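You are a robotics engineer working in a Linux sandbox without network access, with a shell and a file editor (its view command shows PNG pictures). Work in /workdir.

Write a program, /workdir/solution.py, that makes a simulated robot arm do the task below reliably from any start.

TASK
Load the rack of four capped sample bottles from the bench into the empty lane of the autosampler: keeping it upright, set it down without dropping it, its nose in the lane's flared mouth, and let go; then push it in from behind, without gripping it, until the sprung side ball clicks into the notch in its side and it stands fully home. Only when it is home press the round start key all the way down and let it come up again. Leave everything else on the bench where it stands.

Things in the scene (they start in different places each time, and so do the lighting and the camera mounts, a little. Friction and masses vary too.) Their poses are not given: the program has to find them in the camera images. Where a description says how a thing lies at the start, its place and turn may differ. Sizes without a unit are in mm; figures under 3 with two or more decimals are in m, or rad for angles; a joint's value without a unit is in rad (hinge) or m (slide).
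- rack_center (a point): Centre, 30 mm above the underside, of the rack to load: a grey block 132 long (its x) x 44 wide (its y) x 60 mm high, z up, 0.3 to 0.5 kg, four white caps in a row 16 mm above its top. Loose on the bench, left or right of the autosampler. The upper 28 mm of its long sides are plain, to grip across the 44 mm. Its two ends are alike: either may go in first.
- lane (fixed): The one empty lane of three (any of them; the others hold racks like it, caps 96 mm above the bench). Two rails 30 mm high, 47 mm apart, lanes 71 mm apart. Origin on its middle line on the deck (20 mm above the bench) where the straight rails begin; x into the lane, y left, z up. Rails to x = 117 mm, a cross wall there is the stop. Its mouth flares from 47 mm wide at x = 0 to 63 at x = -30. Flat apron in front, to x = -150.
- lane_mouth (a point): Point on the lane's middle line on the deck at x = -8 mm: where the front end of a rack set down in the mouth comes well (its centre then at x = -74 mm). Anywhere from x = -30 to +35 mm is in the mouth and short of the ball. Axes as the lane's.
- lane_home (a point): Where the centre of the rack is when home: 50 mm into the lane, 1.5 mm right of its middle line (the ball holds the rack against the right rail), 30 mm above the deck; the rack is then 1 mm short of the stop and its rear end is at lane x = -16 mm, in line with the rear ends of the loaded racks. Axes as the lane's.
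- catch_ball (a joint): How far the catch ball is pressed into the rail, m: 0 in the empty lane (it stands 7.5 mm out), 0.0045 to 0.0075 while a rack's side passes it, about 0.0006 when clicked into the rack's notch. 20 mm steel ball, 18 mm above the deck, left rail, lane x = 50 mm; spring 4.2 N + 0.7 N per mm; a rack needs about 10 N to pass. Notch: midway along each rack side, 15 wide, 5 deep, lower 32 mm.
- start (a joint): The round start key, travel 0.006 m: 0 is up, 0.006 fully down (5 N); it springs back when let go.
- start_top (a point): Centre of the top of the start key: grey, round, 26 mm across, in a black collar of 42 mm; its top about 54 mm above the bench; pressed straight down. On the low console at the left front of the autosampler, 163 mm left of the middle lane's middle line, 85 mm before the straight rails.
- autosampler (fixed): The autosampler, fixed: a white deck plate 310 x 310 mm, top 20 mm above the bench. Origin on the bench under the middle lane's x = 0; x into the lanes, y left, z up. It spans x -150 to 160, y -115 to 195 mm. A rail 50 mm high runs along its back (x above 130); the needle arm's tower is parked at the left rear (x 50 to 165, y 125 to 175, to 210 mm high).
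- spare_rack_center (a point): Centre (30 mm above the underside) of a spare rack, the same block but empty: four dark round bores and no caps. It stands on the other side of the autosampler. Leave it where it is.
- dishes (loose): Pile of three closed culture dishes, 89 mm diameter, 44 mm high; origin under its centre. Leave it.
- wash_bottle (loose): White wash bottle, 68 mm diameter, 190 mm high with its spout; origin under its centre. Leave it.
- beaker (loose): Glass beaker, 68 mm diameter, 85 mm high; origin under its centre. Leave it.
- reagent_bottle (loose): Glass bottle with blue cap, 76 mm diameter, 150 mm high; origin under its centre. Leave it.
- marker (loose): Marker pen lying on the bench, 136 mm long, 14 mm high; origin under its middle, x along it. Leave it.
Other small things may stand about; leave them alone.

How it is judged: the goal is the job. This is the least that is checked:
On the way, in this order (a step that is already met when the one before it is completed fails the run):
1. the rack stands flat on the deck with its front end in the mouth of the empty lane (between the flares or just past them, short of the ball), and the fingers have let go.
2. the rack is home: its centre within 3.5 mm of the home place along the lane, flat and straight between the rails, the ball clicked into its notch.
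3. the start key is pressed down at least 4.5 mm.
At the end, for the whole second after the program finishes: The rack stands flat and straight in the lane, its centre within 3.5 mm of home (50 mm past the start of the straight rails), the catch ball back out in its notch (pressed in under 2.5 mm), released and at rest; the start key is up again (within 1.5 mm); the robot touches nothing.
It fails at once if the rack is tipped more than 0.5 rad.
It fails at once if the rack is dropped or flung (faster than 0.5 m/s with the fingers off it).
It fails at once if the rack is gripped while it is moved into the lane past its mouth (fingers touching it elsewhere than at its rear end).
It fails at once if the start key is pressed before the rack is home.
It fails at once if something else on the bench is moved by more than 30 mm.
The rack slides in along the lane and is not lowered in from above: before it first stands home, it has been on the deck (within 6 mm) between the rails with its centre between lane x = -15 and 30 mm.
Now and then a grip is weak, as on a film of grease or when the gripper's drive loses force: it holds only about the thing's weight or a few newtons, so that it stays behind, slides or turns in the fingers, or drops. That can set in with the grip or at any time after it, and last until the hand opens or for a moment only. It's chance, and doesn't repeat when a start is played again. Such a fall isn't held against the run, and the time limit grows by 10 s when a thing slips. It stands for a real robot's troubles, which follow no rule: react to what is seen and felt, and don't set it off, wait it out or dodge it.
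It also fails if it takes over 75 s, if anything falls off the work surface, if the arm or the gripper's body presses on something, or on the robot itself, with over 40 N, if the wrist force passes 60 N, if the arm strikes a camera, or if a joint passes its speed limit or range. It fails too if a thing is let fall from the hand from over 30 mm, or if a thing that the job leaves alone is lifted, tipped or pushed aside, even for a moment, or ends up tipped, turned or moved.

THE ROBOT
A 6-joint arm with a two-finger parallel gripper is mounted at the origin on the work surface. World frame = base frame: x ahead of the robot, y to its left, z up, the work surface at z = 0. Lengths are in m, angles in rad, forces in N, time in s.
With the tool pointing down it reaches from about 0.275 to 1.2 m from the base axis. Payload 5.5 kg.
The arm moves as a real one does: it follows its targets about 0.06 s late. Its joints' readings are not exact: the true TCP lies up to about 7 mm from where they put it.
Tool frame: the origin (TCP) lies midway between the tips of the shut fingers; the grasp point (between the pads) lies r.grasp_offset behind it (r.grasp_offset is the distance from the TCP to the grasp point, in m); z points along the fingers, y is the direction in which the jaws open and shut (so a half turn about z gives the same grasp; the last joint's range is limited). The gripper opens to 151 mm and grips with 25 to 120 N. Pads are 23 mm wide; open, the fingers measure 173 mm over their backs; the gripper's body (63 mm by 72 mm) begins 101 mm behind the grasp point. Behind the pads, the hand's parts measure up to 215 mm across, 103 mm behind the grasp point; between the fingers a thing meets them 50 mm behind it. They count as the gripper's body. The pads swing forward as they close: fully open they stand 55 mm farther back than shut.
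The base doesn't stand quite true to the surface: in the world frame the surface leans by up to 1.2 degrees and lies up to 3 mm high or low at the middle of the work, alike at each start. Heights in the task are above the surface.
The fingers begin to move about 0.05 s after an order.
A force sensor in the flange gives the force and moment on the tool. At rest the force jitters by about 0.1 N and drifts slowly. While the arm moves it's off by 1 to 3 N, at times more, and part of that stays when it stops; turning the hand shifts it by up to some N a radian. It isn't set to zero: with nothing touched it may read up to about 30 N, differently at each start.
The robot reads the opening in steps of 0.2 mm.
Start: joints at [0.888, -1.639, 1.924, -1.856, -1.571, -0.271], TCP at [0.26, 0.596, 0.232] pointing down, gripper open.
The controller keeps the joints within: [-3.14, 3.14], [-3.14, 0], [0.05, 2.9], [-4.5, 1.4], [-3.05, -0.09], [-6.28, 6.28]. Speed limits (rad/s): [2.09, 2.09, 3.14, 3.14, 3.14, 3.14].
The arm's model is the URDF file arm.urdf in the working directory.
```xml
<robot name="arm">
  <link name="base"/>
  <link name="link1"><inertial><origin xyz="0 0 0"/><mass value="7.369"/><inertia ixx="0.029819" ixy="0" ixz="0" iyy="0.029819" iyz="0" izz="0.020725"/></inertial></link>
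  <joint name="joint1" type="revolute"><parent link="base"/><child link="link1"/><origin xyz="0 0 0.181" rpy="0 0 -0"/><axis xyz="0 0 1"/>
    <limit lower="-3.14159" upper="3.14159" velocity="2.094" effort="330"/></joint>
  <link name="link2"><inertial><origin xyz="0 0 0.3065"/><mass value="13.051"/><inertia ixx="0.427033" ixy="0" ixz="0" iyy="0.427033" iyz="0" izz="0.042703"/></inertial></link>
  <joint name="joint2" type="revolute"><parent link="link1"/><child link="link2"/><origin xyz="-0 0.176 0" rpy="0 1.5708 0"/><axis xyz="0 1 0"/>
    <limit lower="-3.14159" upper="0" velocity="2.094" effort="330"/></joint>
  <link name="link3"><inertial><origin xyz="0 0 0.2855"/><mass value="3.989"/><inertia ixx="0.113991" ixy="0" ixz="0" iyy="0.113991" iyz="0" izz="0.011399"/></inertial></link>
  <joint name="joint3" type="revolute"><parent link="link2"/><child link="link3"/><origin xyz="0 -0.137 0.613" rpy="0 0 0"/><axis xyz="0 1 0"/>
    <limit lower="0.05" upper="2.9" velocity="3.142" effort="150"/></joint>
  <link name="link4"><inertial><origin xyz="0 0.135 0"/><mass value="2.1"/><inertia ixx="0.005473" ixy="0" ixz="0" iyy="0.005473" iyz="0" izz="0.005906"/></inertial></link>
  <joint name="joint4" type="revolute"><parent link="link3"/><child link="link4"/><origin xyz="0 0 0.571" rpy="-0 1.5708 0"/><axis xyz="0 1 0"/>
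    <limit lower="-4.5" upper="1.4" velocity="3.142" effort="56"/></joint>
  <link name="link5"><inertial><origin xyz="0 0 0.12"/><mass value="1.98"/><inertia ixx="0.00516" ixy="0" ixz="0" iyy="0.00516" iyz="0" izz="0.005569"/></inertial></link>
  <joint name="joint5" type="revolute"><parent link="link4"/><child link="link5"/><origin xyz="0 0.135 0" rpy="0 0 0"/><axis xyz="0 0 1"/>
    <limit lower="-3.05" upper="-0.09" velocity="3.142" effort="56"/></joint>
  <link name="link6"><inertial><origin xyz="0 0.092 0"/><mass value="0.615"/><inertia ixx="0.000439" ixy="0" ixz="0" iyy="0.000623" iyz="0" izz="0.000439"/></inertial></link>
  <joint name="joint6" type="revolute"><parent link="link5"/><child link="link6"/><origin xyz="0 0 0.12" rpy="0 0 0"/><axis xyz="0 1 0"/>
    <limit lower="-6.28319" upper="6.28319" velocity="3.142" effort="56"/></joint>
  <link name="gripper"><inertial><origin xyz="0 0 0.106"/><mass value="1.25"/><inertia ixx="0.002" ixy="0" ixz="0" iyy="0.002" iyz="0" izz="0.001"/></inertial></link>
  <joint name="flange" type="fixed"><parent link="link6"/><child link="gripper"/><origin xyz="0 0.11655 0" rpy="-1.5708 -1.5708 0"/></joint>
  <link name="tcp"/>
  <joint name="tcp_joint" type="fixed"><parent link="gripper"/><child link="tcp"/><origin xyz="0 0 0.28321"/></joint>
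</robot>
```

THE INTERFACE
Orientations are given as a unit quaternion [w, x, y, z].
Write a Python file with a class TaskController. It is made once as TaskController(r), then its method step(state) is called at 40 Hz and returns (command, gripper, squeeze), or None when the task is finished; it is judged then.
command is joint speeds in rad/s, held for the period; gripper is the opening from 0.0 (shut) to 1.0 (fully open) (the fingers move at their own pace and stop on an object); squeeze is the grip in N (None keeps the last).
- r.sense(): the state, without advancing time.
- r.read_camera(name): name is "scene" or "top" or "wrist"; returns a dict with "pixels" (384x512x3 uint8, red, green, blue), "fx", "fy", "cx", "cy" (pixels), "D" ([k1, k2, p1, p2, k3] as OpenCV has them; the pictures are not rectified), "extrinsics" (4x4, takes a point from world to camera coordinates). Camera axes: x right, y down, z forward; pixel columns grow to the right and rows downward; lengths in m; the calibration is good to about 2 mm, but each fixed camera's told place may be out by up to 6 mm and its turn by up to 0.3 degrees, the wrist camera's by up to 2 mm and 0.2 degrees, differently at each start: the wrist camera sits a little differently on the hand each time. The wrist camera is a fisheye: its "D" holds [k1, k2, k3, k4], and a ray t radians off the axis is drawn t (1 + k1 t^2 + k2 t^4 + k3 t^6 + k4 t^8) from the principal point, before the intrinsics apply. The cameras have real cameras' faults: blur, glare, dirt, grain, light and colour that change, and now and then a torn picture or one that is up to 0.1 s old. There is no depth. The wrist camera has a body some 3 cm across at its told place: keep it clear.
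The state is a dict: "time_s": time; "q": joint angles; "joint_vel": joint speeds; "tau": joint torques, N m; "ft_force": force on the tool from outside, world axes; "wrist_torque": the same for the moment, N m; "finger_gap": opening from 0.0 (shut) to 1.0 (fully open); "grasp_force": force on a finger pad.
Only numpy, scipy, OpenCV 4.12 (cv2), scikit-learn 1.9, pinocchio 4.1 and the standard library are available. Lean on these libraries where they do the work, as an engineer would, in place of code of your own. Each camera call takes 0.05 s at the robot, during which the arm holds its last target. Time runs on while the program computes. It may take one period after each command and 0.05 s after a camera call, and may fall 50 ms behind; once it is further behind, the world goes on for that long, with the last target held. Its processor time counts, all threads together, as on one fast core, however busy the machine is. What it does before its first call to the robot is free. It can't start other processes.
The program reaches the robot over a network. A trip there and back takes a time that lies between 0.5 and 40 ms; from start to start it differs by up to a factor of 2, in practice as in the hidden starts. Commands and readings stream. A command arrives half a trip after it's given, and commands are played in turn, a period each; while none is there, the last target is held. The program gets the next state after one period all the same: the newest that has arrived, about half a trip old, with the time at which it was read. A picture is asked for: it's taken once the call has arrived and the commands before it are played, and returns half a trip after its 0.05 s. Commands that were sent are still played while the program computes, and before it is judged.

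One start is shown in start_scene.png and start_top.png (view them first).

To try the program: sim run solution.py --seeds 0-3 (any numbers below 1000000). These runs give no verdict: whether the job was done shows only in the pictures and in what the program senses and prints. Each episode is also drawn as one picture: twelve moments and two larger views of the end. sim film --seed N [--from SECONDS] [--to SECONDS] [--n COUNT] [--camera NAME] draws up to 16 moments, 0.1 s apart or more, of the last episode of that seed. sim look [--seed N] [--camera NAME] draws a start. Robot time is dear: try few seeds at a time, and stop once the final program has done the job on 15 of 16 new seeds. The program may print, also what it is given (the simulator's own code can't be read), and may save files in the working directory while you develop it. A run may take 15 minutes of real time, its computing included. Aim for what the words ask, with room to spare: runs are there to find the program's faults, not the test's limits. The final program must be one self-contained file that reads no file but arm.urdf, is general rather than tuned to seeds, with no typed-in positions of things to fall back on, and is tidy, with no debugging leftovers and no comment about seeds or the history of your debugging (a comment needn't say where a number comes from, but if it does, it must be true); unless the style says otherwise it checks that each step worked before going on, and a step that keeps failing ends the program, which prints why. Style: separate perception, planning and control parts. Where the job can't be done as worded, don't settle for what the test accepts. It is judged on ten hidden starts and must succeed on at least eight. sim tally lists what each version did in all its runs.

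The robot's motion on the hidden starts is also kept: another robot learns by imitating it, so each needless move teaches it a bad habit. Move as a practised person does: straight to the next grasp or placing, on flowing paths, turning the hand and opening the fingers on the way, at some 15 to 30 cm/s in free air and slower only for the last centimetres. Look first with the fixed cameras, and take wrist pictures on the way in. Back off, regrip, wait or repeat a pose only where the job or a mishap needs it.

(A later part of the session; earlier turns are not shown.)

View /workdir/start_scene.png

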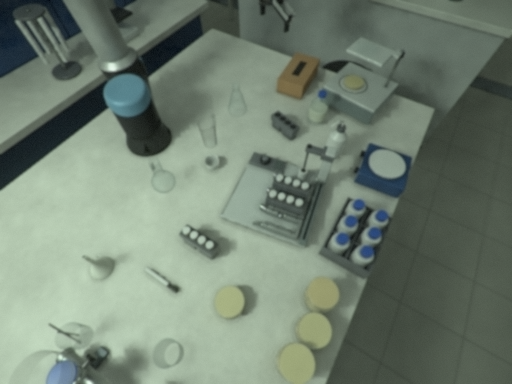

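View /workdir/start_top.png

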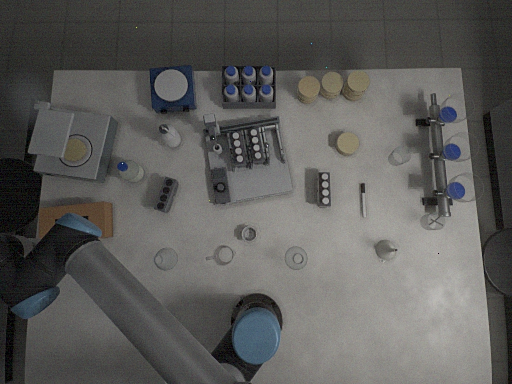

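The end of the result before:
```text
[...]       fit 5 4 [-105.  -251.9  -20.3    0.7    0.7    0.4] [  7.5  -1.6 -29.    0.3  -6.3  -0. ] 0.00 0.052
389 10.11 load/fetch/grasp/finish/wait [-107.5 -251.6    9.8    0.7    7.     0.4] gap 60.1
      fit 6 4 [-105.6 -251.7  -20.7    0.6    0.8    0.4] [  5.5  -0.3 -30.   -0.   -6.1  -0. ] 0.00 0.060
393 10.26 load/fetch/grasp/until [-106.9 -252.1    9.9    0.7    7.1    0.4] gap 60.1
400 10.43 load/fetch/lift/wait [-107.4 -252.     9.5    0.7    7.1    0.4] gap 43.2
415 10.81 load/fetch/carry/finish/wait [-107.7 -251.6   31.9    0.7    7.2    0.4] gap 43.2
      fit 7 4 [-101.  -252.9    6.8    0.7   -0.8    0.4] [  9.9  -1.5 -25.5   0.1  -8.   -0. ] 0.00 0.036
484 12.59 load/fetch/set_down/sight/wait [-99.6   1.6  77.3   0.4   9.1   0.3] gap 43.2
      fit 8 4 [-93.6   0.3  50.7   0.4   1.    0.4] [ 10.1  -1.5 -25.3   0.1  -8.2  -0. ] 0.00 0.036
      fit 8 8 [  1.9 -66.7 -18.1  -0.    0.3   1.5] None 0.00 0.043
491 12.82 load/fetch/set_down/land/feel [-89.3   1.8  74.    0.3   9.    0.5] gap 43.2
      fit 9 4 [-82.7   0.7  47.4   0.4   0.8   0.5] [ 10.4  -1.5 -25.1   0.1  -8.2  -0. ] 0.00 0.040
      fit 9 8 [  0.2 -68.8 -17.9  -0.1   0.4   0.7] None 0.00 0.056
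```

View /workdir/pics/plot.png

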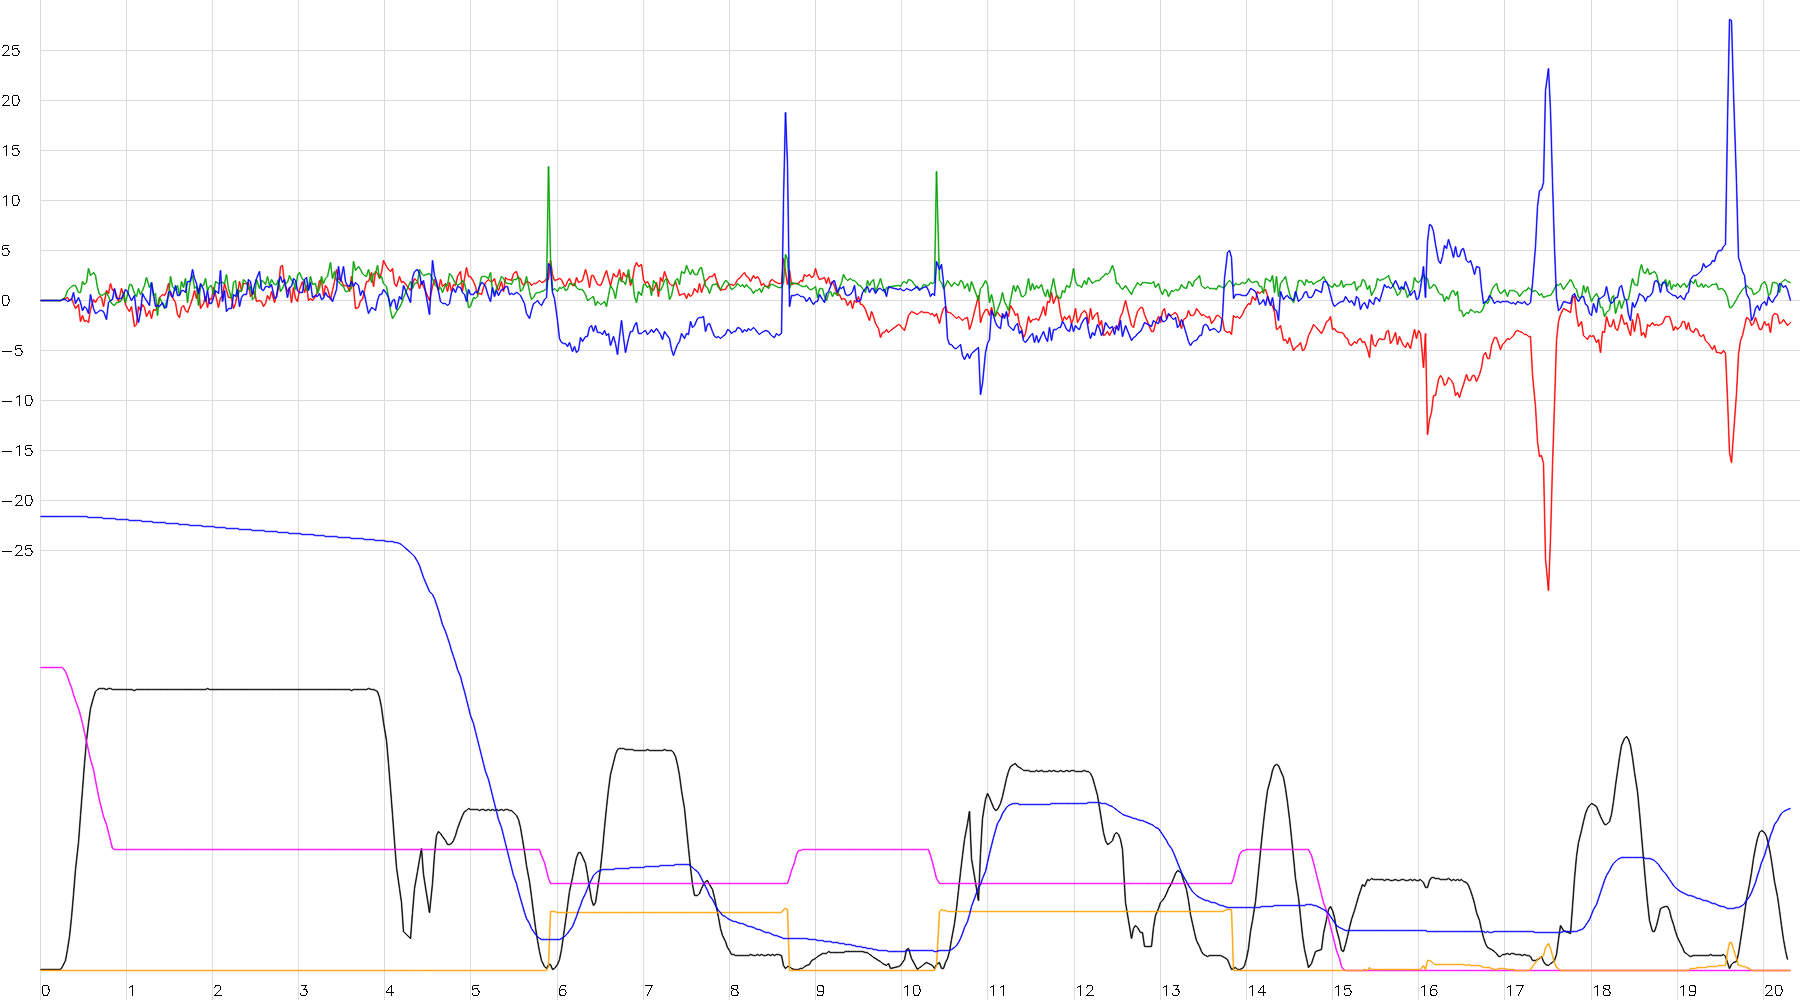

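```bash
cd /workdir && cat solution.py
```

```bash
cd /workdir && sim tally | tail -40
```

```text
"""Load a rack of capped bottles into the autosampler's empty lane and press the start key.

Perception: the white caps give the poses of the rack and of the autosampler.
Control:    overlapping Cartesian strokes, turned into joint speeds.
Planning:   the job, written as a generator that advances one control period at a time.

Poses are 4x4 matrices, lengths are in m. The "hand" frame is the tool frame turned half
round its x axis: with the fingers down, z is up and x points to the wrist camera's side.
"""
import itertools
from collections import deque

import cv2
import numpy as np
import pinocchio as pin
from scipy.optimize import least_squares
from scipy.spatial import cKDTree

cv2.setNumThreads(1)

# Rack (origin: middle of its underside).
RACK_LENGTH, RACK_WIDTH, RACK_HEIGHT = 0.132, 0.044, 0.060
CAP_TOP, CAP_WALL, CAP_PITCH, CAP_RADIUS = 0.076, 0.011, 0.031, 0.0121

# Autosampler (origin: on the bench, under the start of the middle lane's straight rails).
DECK = 0.020
DECK_MIDDLE_Y, DECK_HALF_WIDTH = 0.040, 0.155
LANE_PITCH = 0.071
HOME_X, HOME_Y = 0.050, -0.0015     # centre of a loaded rack in its lane
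MOUTH_X = -0.077                    # centre of a rack with its nose in the mouth
APRON_X = -0.114                    # centre of a rack whose nose clears all the flares
STOP_GAP = 0.001
KEY = np.array([-0.085, 0.163, 0.054])
KEY_TRAVEL = 0.006

# Robot.
PERIOD = 0.025
MAX_GAP = 0.151
PAD_HALF_WIDTH = 0.0115
JOINT_SPEED_LIMITS = np.array([2.09, 2.09, 3.14, 3.14, 3.14, 3.14])
WRIST_TO_TCP = 0.400
SHOULDER_OFFSET = 0.174             # of the wrist, to the left of the arm's plane
# Turning the base to the right swings the shoulder housing round to the front, where tall
# glassware stands. The base stops short of that, and the hand leans to make up the reach.
BASE_LIMIT = -0.79


class Failure(Exception):
    """The job cannot go on."""


class Slip(Exception):
    """The rack is not held as it should be."""


def pose(x=0.0, y=0.0, z=0.0, yaw=0.0, pitch=0.0, roll=0.0):
    T = np.eye(4)
    T[:3, :3] = pin.rpy.rpyToMatrix(roll, pitch, yaw)
    T[:3, 3] = x, y, z
    return T


def coords(T):
    """x, y, z, yaw, pitch, roll of a pose."""
    return np.r_[T[:3, 3], pin.rpy.matrixToRpy(T[:3, :3])[::-1]]


def relative(frame, T):
    return np.linalg.solve(frame, T)


def transform(T, points):
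    return points @ T[:3, :3].T + T[:3, 3]


def distance(A, B):
    return np.linalg.norm(A[:3, 3] - B[:3, 3])


def grid(xs, ys, z=0.0):
    X, Y = np.meshgrid(xs, ys, indexing="ij")
    return np.dstack([X, Y, np.full_like(X, z)])


def lane_pose(sampler, lane):
    """Frame of a lane (1 left, 0 middle, -1 right), on the deck."""
    return sampler @ pose(y=lane * LANE_PITCH, z=DECK)


# ---------------------------------------------------------------------------- perception

class View:
    """A calibrated picture whose brightness can be sampled at world points."""

    def __init__(self, shot, fisheye=False):
        self.gray = cv2.cvtColor(shot["pixels"], cv2.COLOR_RGB2GRAY).astype(np.float32)
        self.intrinsics = np.array([[shot["fx"], 0, shot["cx"]], [0, shot["fy"], shot["cy"]], [0, 0, 1.0]])
        self.distortion = np.asarray(shot["D"], float)
        self.extrinsics = np.asarray(shot["extrinsics"], float)
        self.camera = np.linalg.inv(self.extrinsics)
        self.eye = self.camera[:3, 3]
        self.fisheye = fisheye

    def project(self, points):
        """Pixels of an (..., 3) array of points."""
        p = transform(self.extrinsics, points.reshape(-1, 3))
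        p[:, 2] = np.maximum(p[:, 2], 1e-3)
        if self.fisheye:
            pixels = cv2.fisheye.distortPoints((p[:, :2] / p[:, 2:])[None], self.intrinsics, self.distortion)
        else:
            pixels, _ = cv2.projectPoints(p, np.zeros(3), np.zeros(3), self.intrinsics, self.distortion)
        return pixels.reshape(*points.shape[:-1], 2)

    def shows(self, points):
        pixels = self.project(points)
        return np.all((pixels > 4) & (pixels < np.array(self.gray.shape[::-1]) - 5), axis=-1)

    def sample(self, points):
        """Brightness at an (n, m, 3) array of points."""
        return cv2.remap(self.gray, self.project(points).astype(np.float32), None,
                         cv2.INTER_LINEAR, borderMode=cv2.BORDER_REPLICATE)

    def slide_to_height(self, T, z):
        """Move a pose along its line of sight to height z."""
        moved, ray = T.copy(), T[:3, 3] - self.eye
        moved[:3, 3] = self.eye + ray * (z - self.eye[2]) / ray[2]
        return moved


class CapPattern:
    """Rows of four caps on a rigid thing; finds that thing's pose in a picture.

    Only the far part of each cap's top rim is used: on the near side the white wall shows.
    """

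    CELL = 0.002
    RIM_POINTS = 32
    RIM_STEP = 0.00025

    def __init__(self, row_ys, cap_frame):
        self.cap_frame = cap_frame
        self.caps = np.array([((i - 1.5) * CAP_PITCH, y, 0.0) for y in row_ys for i in range(4)])
        self.row_ys = np.array(row_ys)
        self.half = np.round((np.abs(self.caps[:, :2]).max(0) + 0.026) / self.CELL).astype(int)
        self.cells = self._window(0)
        self.beyond_rim = self._beyond_rim(self.cells)
        angles = np.linspace(0, 2 * np.pi, self.RIM_POINTS, endpoint=False)
        self.normals = np.tile(np.c_[np.cos(angles), np.sin(angles), 0 * angles], (len(self.caps), 1))
        self.owners = np.repeat(np.arange(len(self.caps)), self.RIM_POINTS)

    def likeness(self, view, cap_pose):
        """Correlation of the picture with bright discs at this pose of the cap tops."""
        near = self.beyond_rim < 0.007
        discs = np.clip(0.5 - self.beyond_rim / 0.004, 0, 1)
        return np.corrcoef(view.sample(transform(cap_pose, self.cells))[near], discs[near])[0, 1]

    def locate(self, view, guess, reach, tilt_doubt=(0.012, 0.012)):
        """Pose within `reach` of the guess, or None. tilt_doubt: the guess's roll, pitch."""
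        guess = guess @ self.cap_frame
        found = self._fit(view, self._match(view, guess, reach), tilt_doubt)
        if found is None:       # glare can mislead the coarse match and still leave the rims
            found = self._fit(view, guess, tilt_doubt)
        return None if found is None else found @ np.linalg.inv(self.cap_frame)

    def _fit(self, view, start, tilt_doubt):
        """Pose of the cap tops that fits the rims near `start`; None if too few of them agree."""
        found, step = start, np.zeros(7)
        for span in (0.004, 0.003, 0.002):
            owners, sharp, rays = self._rims(view, found, span)
            if sharp.sum() < 20:
                return None
            fit = least_squares(self._misfit, step, loss="soft_l1", f_scale=0.3, max_nfev=5,
                                x_scale=[0.001] * 3 + [0.02] * 3 + [0.001], ftol=0.01,
                                args=(start, view.eye, rays[sharp], self.caps[owners[sharp], :2], tilt_doubt))
            step = fit.x
            found = start @ pose(*step[:6])
        fitting = owners[sharp][np.abs(fit.fun[:sharp.sum()]) < 0.7]
        sought, hit = (np.bincount(o, minlength=len(self.caps)) for o in (owners, fitting))
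        missing = np.sum((sought >= 8) & (hit < 0.3 * sought))
        if hit.sum() < 0.7 * sought.sum() or missing > len(self.caps) // 8 or abs(step[2]) > 0.022:
            return None
        return found

    def _window(self, margin):
        return grid(*(np.arange(-n, n + 1) * self.CELL for n in self.half + margin))

    def _beyond_rim(self, points):
        """Distance of points from the nearest cap's outline, seen from above; negative inside."""
        along = np.abs(np.abs(np.abs(points[..., 0]) - CAP_PITCH) - CAP_PITCH / 2)
        return np.hypot(along, self._beside_row(points)) - CAP_RADIUS

    def _beside_row(self, points):
        return np.abs(points[..., 1:2] - self.row_ys).min(-1)

    def _backdrop(self, eye, points):
        """Whether sight lines through points of the caps' plane go on to a cap wall, to a block."""
        def below(depth):
            return points + (points - eye) * depth / eye[2]
        wall = np.minimum(self._beyond_rim(below(CAP_WALL)), self._beyond_rim(below(CAP_WALL / 2))) < 0
        top = below(CAP_TOP - RACK_HEIGHT)
        block = (np.abs(top[..., 0]) < RACK_LENGTH / 2) & (self._beside_row(top) < RACK_WIDTH / 2)
        return wall, block

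    def _match(self, view, guess, reach):
        """Shift and turn, in the plane of the caps, that best fits white caps on dark blocks."""
        wall, block = self._backdrop(transform(np.linalg.inv(guess), view.eye), self.cells)
        shown = view.shows(transform(guess, self.cells))
        bright, dark = (self.beyond_rim < 0) & shown, (self.beyond_rim > 0) & block & ~wall & shown
        template = (bright / max(bright.sum(), 1) - dark / max(dark.sum(), 1)).astype(np.float32)
        margin = round(reach / self.CELL)
        window, matches = self._window(margin), []
        for turn in (0.0, -0.045, 0.045):
            turned = guess @ pose(yaw=turn)
            image = np.log(view.sample(transform(turned, window)) + 8)
            scores = cv2.matchTemplate(image, template, cv2.TM_CCORR)
            _, score, _, (j, i) = cv2.minMaxLoc(scores)
            matches.append((score, turned @ pose((i - margin) * self.CELL, (j - margin) * self.CELL)))
        return max(matches, key=lambda m: m[0])[1]

    def _rims(self, view, cap_pose, span):
        """For each rim point in plain sight: its cap, whether an edge was found, the ray to that."""
        eye = transform(np.linalg.inv(cap_pose), view.eye)
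        rims = self.caps[self.owners] + CAP_RADIUS * self.normals
        wall, block = self._backdrop(eye, rims + 0.001 * self.normals)
        plain = block & ~wall & view.shows(transform(cap_pose, rims))
        plain &= np.sum((eye - rims) * self.normals, axis=1) < 0.06 * eye[2]
        if not plain.any():
            return self.owners[plain], plain[plain], rims[plain]
        offsets = np.arange(-span, span + 1e-6, self.RIM_STEP)
        spokes = transform(cap_pose, rims[plain, None] + self.normals[plain, None] * offsets[:, None])
        fall = -np.gradient(cv2.GaussianBlur(view.sample(spokes), (7, 1), 1.5), axis=1)
        edge, steepest = fall.argmax(1), fall.max(1)
        sharp = (edge > 1) & (edge < len(offsets) - 2) & (steepest > 0.3 * np.median(steepest))
        return self.owners[plain], sharp, spokes[np.arange(len(edge)), edge] - view.eye

    @staticmethod
    def _misfit(step, start, eye, rays, centres, tilt_doubt):
        """Rim errors in mm for a pose step and a change of radius, then weak priors on both."""
        T = start @ pose(*step[:6])
        eye, rays = (eye - T[:3, 3]) @ T[:3, :3], rays @ T[:3, :3]
        hits = eye[:2] - rays[:, :2] * (eye[2] / rays[:, 2:]) - centres
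        rims = np.hypot(hits[:, 0], hits[:, 1]) - CAP_RADIUS - step[6]
        priors = step[[2, 5, 4, 6]] / (0.02, *tilt_doubt, 0.0004)
        return np.concatenate([1000 * rims, 0.3 * priors])


class Perception:
    """Finds the rack and the autosampler: roughly from afar, finely from the wrist."""

    SEARCH_HEIGHT = CAP_TOP + DECK / 2

    def __init__(self, robot):
        self.robot = robot
        self.rack = CapPattern([0.0], pose(z=CAP_TOP))
        self.loaded = {
            empty: CapPattern([k * LANE_PITCH for k in (-1, 0, 1) if k != empty],
                              pose(HOME_X, HOME_Y, DECK + CAP_TOP))
            for empty in (-1, 0, 1)}
        self.hand_in_camera = None

    def wrist_view(self):
        return View(self.robot.read_camera("wrist"), fisheye=True)

    def learn_mount(self, hand):
        """Note where the wrist camera sits on the hand; the arm must be still."""
        self.hand_in_camera = self.wrist_view().extrinsics @ hand

    def survey(self):
        """(rack, autosampler, empty lane) from the fixed cameras, or None."""
        views = [View(self.robot.read_camera(name)) for name in ("top", "scene")]
        machine = rack = None
        for view in views:
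            rows = self._rows(view, (0.2, 0.95), (-0.6, 0.6))
            machine = machine or self._machine(view, rows, views)
            if machine and rack is None:
                rack = self._loose_rack(view, rows, *machine, CAP_TOP)
            if rack is not None:
                return rack, *machine
        return None

    def search_rack(self, near, sampler, empty):
        """Look for a lost rack in the wrist picture, up to 0.3 m from a pose."""
        view, (x, y) = self.wrist_view(), near[:2, 3]
        rows = self._rows(view, (x - 0.3, x + 0.3), (y - 0.3, y + 0.3))
        guess = self._loose_rack(view, rows, sampler, empty, self.SEARCH_HEIGHT)
        return None if guess is None else self.rack.locate(view, guess, 0.010, (0.002, 0.05))

    def rack_in_hand(self, view, expected):
        """Pose of the held rack in the hand frame, or None. The pads fix its roll."""
        hand = view.camera @ self.hand_in_camera
        rack = self.rack.locate(view, hand @ expected, 0.014, tilt_doubt=(0.002, 0.04))
        return None if rack is None else relative(hand, rack)

    def _rows(self, view, x_range, y_range, cell=0.003):
        """Poses of the rows of four caps in a region, clearest first."""
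        points = grid(np.arange(*x_range, cell), np.arange(*y_range, cell), self.SEARCH_HEIGHT)
        image = np.log(view.sample(points) + 8)
        blobs = (cv2.GaussianBlur(image, (0, 0), 0.006 / cell)
                 - cv2.GaussianBlur(image, (0, 0), 0.013 / cell))
        spots = points[(blobs == cv2.dilate(blobs, np.ones((5, 5)))) & (blobs > 0.03)]
        tree, candidates = cKDTree(spots), []
        for i, j in tree.query_pairs(3 * CAP_PITCH + 0.009):
            span = spots[j] - spots[i]
            if np.linalg.norm(span) < 3 * CAP_PITCH - 0.009:
                continue
            miss, inner = tree.query([spots[i] + span / 3, spots[j] - span / 3])
            if miss.max() < 0.006:
                row = pose(*spots[[i, j, *inner]].mean(0), np.arctan2(span[1], span[0]))
                candidates.append((self.rack.likeness(view, row), row))
        rows = []
        for likeness, row in sorted(candidates, key=lambda c: -c[0]):
            if likeness > 0.6 and all(distance(row, other) > 0.045 for other in rows):
                rows.append(row)
        return rows

    def _machine(self, view, rows, views):
        """(autosampler, empty lane): two rows abreast, and the dark console where it belongs."""
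        options = []
        rows = [view.slide_to_height(row, DECK + CAP_TOP) for row in rows]
        for right, left in itertools.permutations(rows, 2):
            across = (left - right)[:3, 3]
            width = np.linalg.norm(across)
            if max(abs(across @ row[:3, 0]) for row in (right, left)) > 0.15 * width:
                continue
            between = pose(*(left + right)[:2, 3] / 2, 0, np.arctan2(-across[0], across[1]))
            for empty, lanes_apart in ((-1, 1), (0, 2), (1, 1)):
< truncated lines 327-611 >
...     raise Failure(f"the wrist camera cannot make out {what}")

    # Fetching the rack

    def survey(self):
        self.eyes.learn_mount(self.hand.pose)
        for _ in range(5):
            found = self.eyes.survey()
            if found:
                self.rack, self.sampler, self.empty_lane = found
                return
            yield
        raise Failure("the fixed cameras do not show the rack and an autosampler with one empty lane")

    def reach(self):
        """Cross high above the glassware and come down over the rack."""
        hand, hover = self.hand, self.hover_pose()
        drop = hand.goal[2, 3] - hover[2, 3]
        hand.opening = self.OPEN_GAP
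        arrival = hand.move(pose(z=drop) @ hover, speed=0.28)
        sinking = hand.duration(abs(drop), 0.18)
        hand.move(hover, duration=sinking, delay=arrival - min(0.55, sinking - 0.45))
        yield from self.finish(lead=0.5)
        rough = self.rack
        yield from self.aim_at_rack(self.hover_pose)
        self.sampler = pose(*(self.rack - rough)[:3, 3]) @ self.sampler   # both share the camera's error

    def grip_pose(self):
        self.grip = choose_grip(self.rack)
        return self.rack @ self.grip

    def hover_pose(self):
        """Over the grip and clear of the caps; higher if leaning, for a steeper view of them."""
        grip = self.grip_pose()
        return pose(z=0.07 + 0.1 * lean_of(self.grip)) @ grip

    def aim_at_rack(self, destination):
        """Sight the rack, keeping the hand headed for the pose that destination() gives."""
        guess = self.rack

        def locate(view):
            return self.eyes.rack.locate(view, guess, 0.036, tilt_doubt=(0.002, 0.008))

        def steer(rack):
            self.rack = rack
            self.hand.move(destination(), speed=0.15)
        self.rack = yield from self.sight("the rack", locate, steer, 0.005)

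    def load(self):
        """Bring the rack to stand in the lane's mouth and get behind it, whatever slips."""
        placed = False
        for _ in range(self.TRIES):
            try:
                if not placed:
                    placed = yield from self.fetch()
                yield from self.get_behind()
                if (yield from self.stands_in_mouth(if_unseen=placed)):
                    return
                print("the rack does not stand in the mouth")
            except Slip as slip:
                print(f"the rack slipped: {slip}")
                yield from self.let_down()
            placed = yield from self.find_again()
        raise Failure("the rack could not be brought into the lane's mouth")

    def fetch(self):
        """Take the rack to the mouth. True if it was seen in the hand there and felt to land."""
        yield from self.grasp()
        if lean_of(self.grip) > MAX_LOADING_LEAN:
            yield from self.bring_nearer()
            yield from self.grasp()
        yield from self.lift()
        yield from self.carry()
        return (yield from self.set_down())

    def grasp(self):
        hand = self.hand
        hand.move(self.grip_pose(), speed=0.16, delay=hand.time_left - 0.4)
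        yield from self.finish(lead=0.1)
        hand.opening, hand.squeeze = 0.0, 28.0  # light enough to slide if the rack lands hard
        yield from self.until(lambda: hand.gap < RACK_WIDTH + 0.001, 1.0)
        yield from self.until(lambda: hand.pad_forces[-1] > 0.8 * hand.squeeze, 0.2)
        if abs(hand.gap - RACK_WIDTH) > 0.005:
            raise Slip("the fingers did not close on its sides")
        hand.squeeze += 1400 * ahead_of_centre(self.grip)    # held off centre, it tends to turn
        self.held = np.linalg.inv(self.grip)

    def bring_nearer(self):
        """Stand the rack beside the apron, where it can be gripped with the hand upright."""
        hand, height, margin = self.hand, 0.035, 0.008
        place = self.sampler @ pose(-0.10, -0.18)
        place[2, 3] = self.rack[2, 3]
        hand.shift(UP * height, speed=0.15)
        yield from self.finish(lead=0.25)
        arrival = hand.move(self.hand_for(pose(z=height) @ place), speed=0.22)
        hand.shift(UP * (margin - height), speed=0.12, delay=arrival - 0.3)
        yield from self.finish(lead=0.3)
        yield from self.land(2 * margin + 0.002)
        hand.move(self.grip_pose(), speed=0.15)
        yield from self.finish(lead=0.05)
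        yield from self.aim_at_rack(self.grip_pose)

    def lift(self):
        """Start the lift and see that the rack comes along."""
        hand = self.hand
        hand.shift(UP * (self.sampler[2, 3] + self.CARRY_HEIGHT - self.rack[2, 3]), speed=0.18)
        yield from self.wait(0.375)
        if not self.check_hold(self.eyes.wrist_view()):
            yield from self.finish(lead=0.15)   # a rack that stayed behind lets the fingers close
            self.check_hold(self.eyes.wrist_view())
        _, _, rise, _, pitch, _ = coords(self.grip @ self.held)
        if rise < -0.008 or abs(pitch) > 0.1:
            raise Slip("it stayed behind or turned in the fingers")

    def check_hold(self, view):
        """Update the rack's pose in the hand. False if the picture does not show it."""
        held = self.eyes.rack_in_hand(view, self.held)
        if held is not None:
            self.held = held
        return held is not None

    def hand_for(self, rack):
        return rack @ np.linalg.inv(self.held)

    def over_mouth(self, height):
        return self.hand_for(self.lane @ pose(MOUTH_X, 0, height))

    def carry(self):
        """Carry the rack in front of the loaded lanes and round to the mouth of the empty one."""
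        hand, left, speed = self.hand, self.sampler[:3, 1], 0.2
        corner = self.hand_for(self.lane @ pose(APRON_X, 0, self.CARRY_HEIGHT - DECK))
        way = (corner - hand.goal)[:3, 3]
        sideways, along = way @ left, way @ self.sampler[:3, 0]
        crossing, lining_up = hand.duration(np.hypot(sideways, along), speed), hand.duration(abs(along), speed)
        # The rack must be in line with the apron before it comes abreast of the autosampler.
        room = self.beside_deck(self.rack) - 0.03
        free_time = max(room, 0.0) / speed + hand.RAMP
        hand.move(pose(*(-sideways * left)) @ corner, duration=max(lining_up, min(free_time, crossing)))
        hand.move(corner, duration=crossing, delay=lining_up - free_time if along < -0.02 else 0.0)
        hand.move(self.over_mouth(0.046), speed=0.2, delay=hand.time_left - 0.35)
        yield from self.finish(lead=0.15)

    def set_down(self):
        """Sight the lane, and lower the rack with its nose between the flares."""
        hand, guess, hold_seen = self.hand, self.sampler, []

        def locate(view):
            hold_seen.append(self.check_hold(view))
            return self.eyes.loaded[self.empty_lane].locate(view, guess, 0.016)

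        def steer(sampler):
            self.sampler = sampler
            hand.move(self.over_mouth(0.036), speed=0.1)
        self.sampler = yield from self.sight("the lanes", locate, steer, 0.003)
        margin = 0.007 if any(hold_seen) else 0.025     # unseen, it may hang lower than thought
        hand.move(self.over_mouth(margin), speed=0.13, delay=hand.time_left - 0.4)
        return (yield from self.land(margin + 0.010)) and any(hold_seen)

    def land(self, travel):
        """Feel for the rack to be borne, and let go. In a weak grip it slides up unfelt."""
        felt = yield from self.feel(-UP, travel, 6.0)
        yield from self.release()
        return felt

    def release(self):
        hand = self.hand
        if self.held is not None:
            self.rack, self.held = hand.pose @ self.held, None
        hand.opening = self.OPEN_GAP
        if not (yield from self.until(lambda: hand.gap > RACK_WIDTH + 0.008, 2.0)):
            raise Failure("the fingers do not open")

    # After a slip

    def let_down(self):
        """Stop; if the rack still hangs in the fingers, lower it until it stands; open."""
        hand = self.hand
        self.held = None
        hand.brake(0.15)
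        hand.shift(UP * max(hand.pose[2, 3] - hand.goal[2, 3], 0.0), duration=0.1)  # sink no further
        yield from self.until(lambda: hand.gap < 0.015, 0.35)
        if hand.empty:
            yield from self.release()
        else:
            floor = self.sampler[2, 3] + (DECK if self.beside_deck(hand.goal) < 0 else 0.0)
            height = (hand.goal @ np.linalg.inv(self.grip))[2, 3] - floor
            yield from self.land(max(height, 0.0) + 0.004)

    def find_again(self):
        """Find the rack and come over it. True if it turns out to stand in the lane's mouth."""
        hand = self.hand
        hand.opening = self.OPEN_GAP
        yield from self.finish()
        rack = self.eyes.rack.locate(self.eyes.wrist_view(), self.rack, 0.014, (0.002, 0.02))
        if rack is None or not self.between_fingers(rack):
            rack = yield from self.search()
        self.rack = rack
        placed = self.confirm_in_mouth()
        if not placed and not self.between_fingers(rack):
            hand.move(self.hover_pose())
            yield from self.finish(lead=0.25)
            yield from self.aim_at_rack(self.hover_pose)
        return placed

    def between_fingers(self, rack):
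        x, y, z, yaw, _, _ = coords(relative(rack, self.hand.goal))
        return abs(x) < 0.05 and abs(y) < 0.004 and z < 0.11 and abs(yaw) < 0.06

    def search(self):
        """Rise for a wider view and look for the rack around the hand."""
        hand = self.hand
        x, y, z, yaw, _, _ = coords(hand.goal)
        top = self.sampler[2, 3] + 0.16
        arrival = hand.shift(UP * (top - z), speed=0.18)
        hand.move(pose(x, y, top, yaw), delay=arrival - 0.4)
        yield from self.finish(lead=0.05)
        for _ in range(5):
            rack = self.eyes.search_rack(hand.goal, self.sampler, self.empty_lane)
            if rack is not None:
                return rack
            yield from self.wait(0.1)
        raise Failure("the rack is not seen standing upright")

    def confirm_in_mouth(self):
        if distance(self.rack, self.lane @ pose(MOUTH_X)) > 0.03:
            return False
        sampler = self.eyes.loaded[self.empty_lane].locate(self.eyes.wrist_view(), self.sampler, 0.016)
        if sampler is None:
            return False
        self.sampler = sampler
        return self.in_mouth(self.rack)

    # Pushing it home

    def pusher(self, rack_x):
        """Hand pose with the shut fingertips at the rear end of a rack centred at lane x."""
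        return self.lane @ pose(rack_x - RACK_LENGTH / 2 - PAD_HALF_WIDTH, HOME_Y / 2,
                                self.PUSH_HEIGHT, pitch=self.PUSH_LEAN)

    def in_lane(self, rack):
        """Coords of a rack in the lane, taken at the level of the caps, where it was measured."""
        caps = pose(z=CAP_TOP)
        return coords(relative(self.lane @ caps, rack @ caps))

    def in_mouth(self, rack):
        x, y, z, yaw, pitch, _ = self.in_lane(rack)
        nose_x, nose_y = x + RACK_LENGTH / 2, y + yaw * RACK_LENGTH / 2
        return (-0.022 < nose_x < 0.03 and abs(nose_y) < 0.007 and abs(yaw) < 0.1
                and abs(z) < 0.008 and abs(pitch) < 0.07)

    def locate_in_lane(self, view, x):
        return self.eyes.rack.locate(view, self.lane @ pose(x), 0.024, tilt_doubt=(0.002, 0.015))

    def get_behind(self):
        """Draw the open fingers back along the rack; past its end, start to shut and lower them."""
        hand = self.hand
        behind = self.pusher(MOUTH_X - 0.015)
        hand.move(pose(z=hand.goal[2, 3] - behind[2, 3]) @ behind, speed=0.2)
        yield from self.finish(lead=0.05)
        hand.opening = 0.0
        hand.move(behind, speed=0.12)
        yield from self.wait(0.125)

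    def stands_in_mouth(self, if_unseen):
        verdict = if_unseen
        for _ in range(3):
            rack = self.locate_in_lane(self.eyes.wrist_view(), MOUTH_X)
            if rack is not None:
                verdict = self.in_mouth(rack)
                if verdict:
                    break
            yield from self.wait(0.1)
        return verdict

    def shortfall(self):
        """How far the rack stands behind the loaded racks, all seen in one picture; or None."""
        for _ in range(5):
            view = self.eyes.wrist_view()
            sampler = self.eyes.loaded[self.empty_lane].locate(view, self.sampler, 0.014)
            if sampler is not None:
                self.sampler = sampler
                rack = self.locate_in_lane(view, HOME_X)
                if rack is not None:
                    x, _, z, _, pitch, _ = self.in_lane(rack)
                    if abs(z) < 0.007 and abs(pitch) < 0.06:
                        return HOME_X - x
            yield from self.wait(0.1)
        return None

    def push_home(self):
        hand, forward, margin = self.hand, self.lane[:3, 0], 0.008
        yield from self.finish(lead=0.2)
        if not (yield from self.until(lambda: hand.gap < 0.022, 2.0)):
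            raise Failure("the fingers do not shut")
        for _ in range(self.TRIES):
            hand.move(self.pusher(HOME_X + STOP_GAP - margin), speed=0.09)
            resisted = yield from self.feel(forward, margin + 0.007, 14.0)
            at_stop = resisted and distance(hand.pose, self.pusher(HOME_X + STOP_GAP)) < 0.005
            yield from self.back_off(-0.03 * forward)
            short = yield from self.shortfall()
            if at_stop if short is None else short < 0.002:
                return
            print("the rack is not home yet; pushing again")
        raise Failure("the rack does not go home")

    # The start key

    def press_key(self):
        hand, up, margin = self.hand, self.sampler[:3, 2], 0.005
        over_key = self.sampler @ pose(*KEY) @ pose(z=0.022)
        sideways = self.sampler[:3, 1] * (KEY[1] - relative(self.sampler, hand.goal)[1, 3])
        hand.move(pose(*-sideways) @ over_key, speed=0.2)
        arrival = hand.move(over_key, speed=0.24, delay=0.25)
        hand.move(self.sampler @ pose(*KEY) @ pose(z=margin), speed=0.1, delay=arrival - 0.2)
        yield from self.finish(lead=0.2)
        pressed = yield from self.feel(-up, margin + KEY_TRAVEL + 0.008, 9.0)
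        yield from self.back_off(0.05 * up)
        yield from self.finish()
        if not pressed:
            raise Failure("the start key was not felt to bottom out")


class TaskController:
    def __init__(self, r):
        self.hand = Hand()
        self.job = Job(self.hand, Perception(r))
        self.steps = self.job.run()

    def step(self, state):
        self.hand.update(state)
        try:
            next(self.steps)
        except StopIteration:
            print("done: the rack is home and the start key has been pressed")
            return None
        except Failure as failure:
            print(f"giving up: {failure}")
            return None
        return self.hand.command()
```

```text
versions 1-9: 52 runs
version 10, dev/logged.py: 1 runs, on seeds 2; peak wrist force 22 N, highest fall 31 mm, largest shift of a thing to be left alone 0 mm
version 11, dev/logged.py: 1 runs, on seeds 6; peak wrist force 64 N, highest fall 26 mm, largest shift of a thing to be left alone 0 mm
version 12, dev/logged.py: 1 runs, on seeds 5; peak wrist force 67 N, highest fall 37 mm, largest shift of a thing to be left alone 0 mm
version 13, dev/logged.py: 1 runs, on seeds 2; peak wrist force 35 N, highest fall 25 mm, largest shift of a thing to be left alone 0 mm
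version 14, dev/logged.py: 1 runs, on seeds 6; peak wrist force 22 N, highest fall 0 mm, largest shift of a thing to be left alone 0 mm
version 15, dev/logged.py: 1 runs, on seeds 5; peak wrist force 8 N, highest fall 44 mm, largest shift of a thing to be left alone 0 mm
version 16, dev/logged.py: 1 runs, on seeds 6; peak wrist force 24 N, highest fall 5 mm, largest shift of a thing to be left alone 0 mm
version 17, dev/logged.py: 1 runs, on seeds 5; peak wrist force 8 N, highest fall 0 mm, largest shift of a thing to be left alone 0 mm
version 18, dev/logged.py: 1 runs, on seeds 0; peak wrist force 28 N, highest fall 0 mm, largest shift of a thing to be left alone 0 mm
version 19, dev/logged.py: 5 runs, on seeds 10-11,27-28,32; peak wrist force 30 N, highest fall 0 mm, largest shift of a thing to be left alone 24 mm
version 20, dev/logged.py: 2 runs, on seeds 10-11; peak wrist force 29 N, highest fall 0 mm, largest shift of a thing to be left alone 16 mm
version 21, dev/logged.py: 5 runs, on seeds 0,11,27-28,32; peak wrist force 30 N, highest fall 0 mm, largest shift of a thing to be left alone 0 mm
The program as it stands hasn't run.
```

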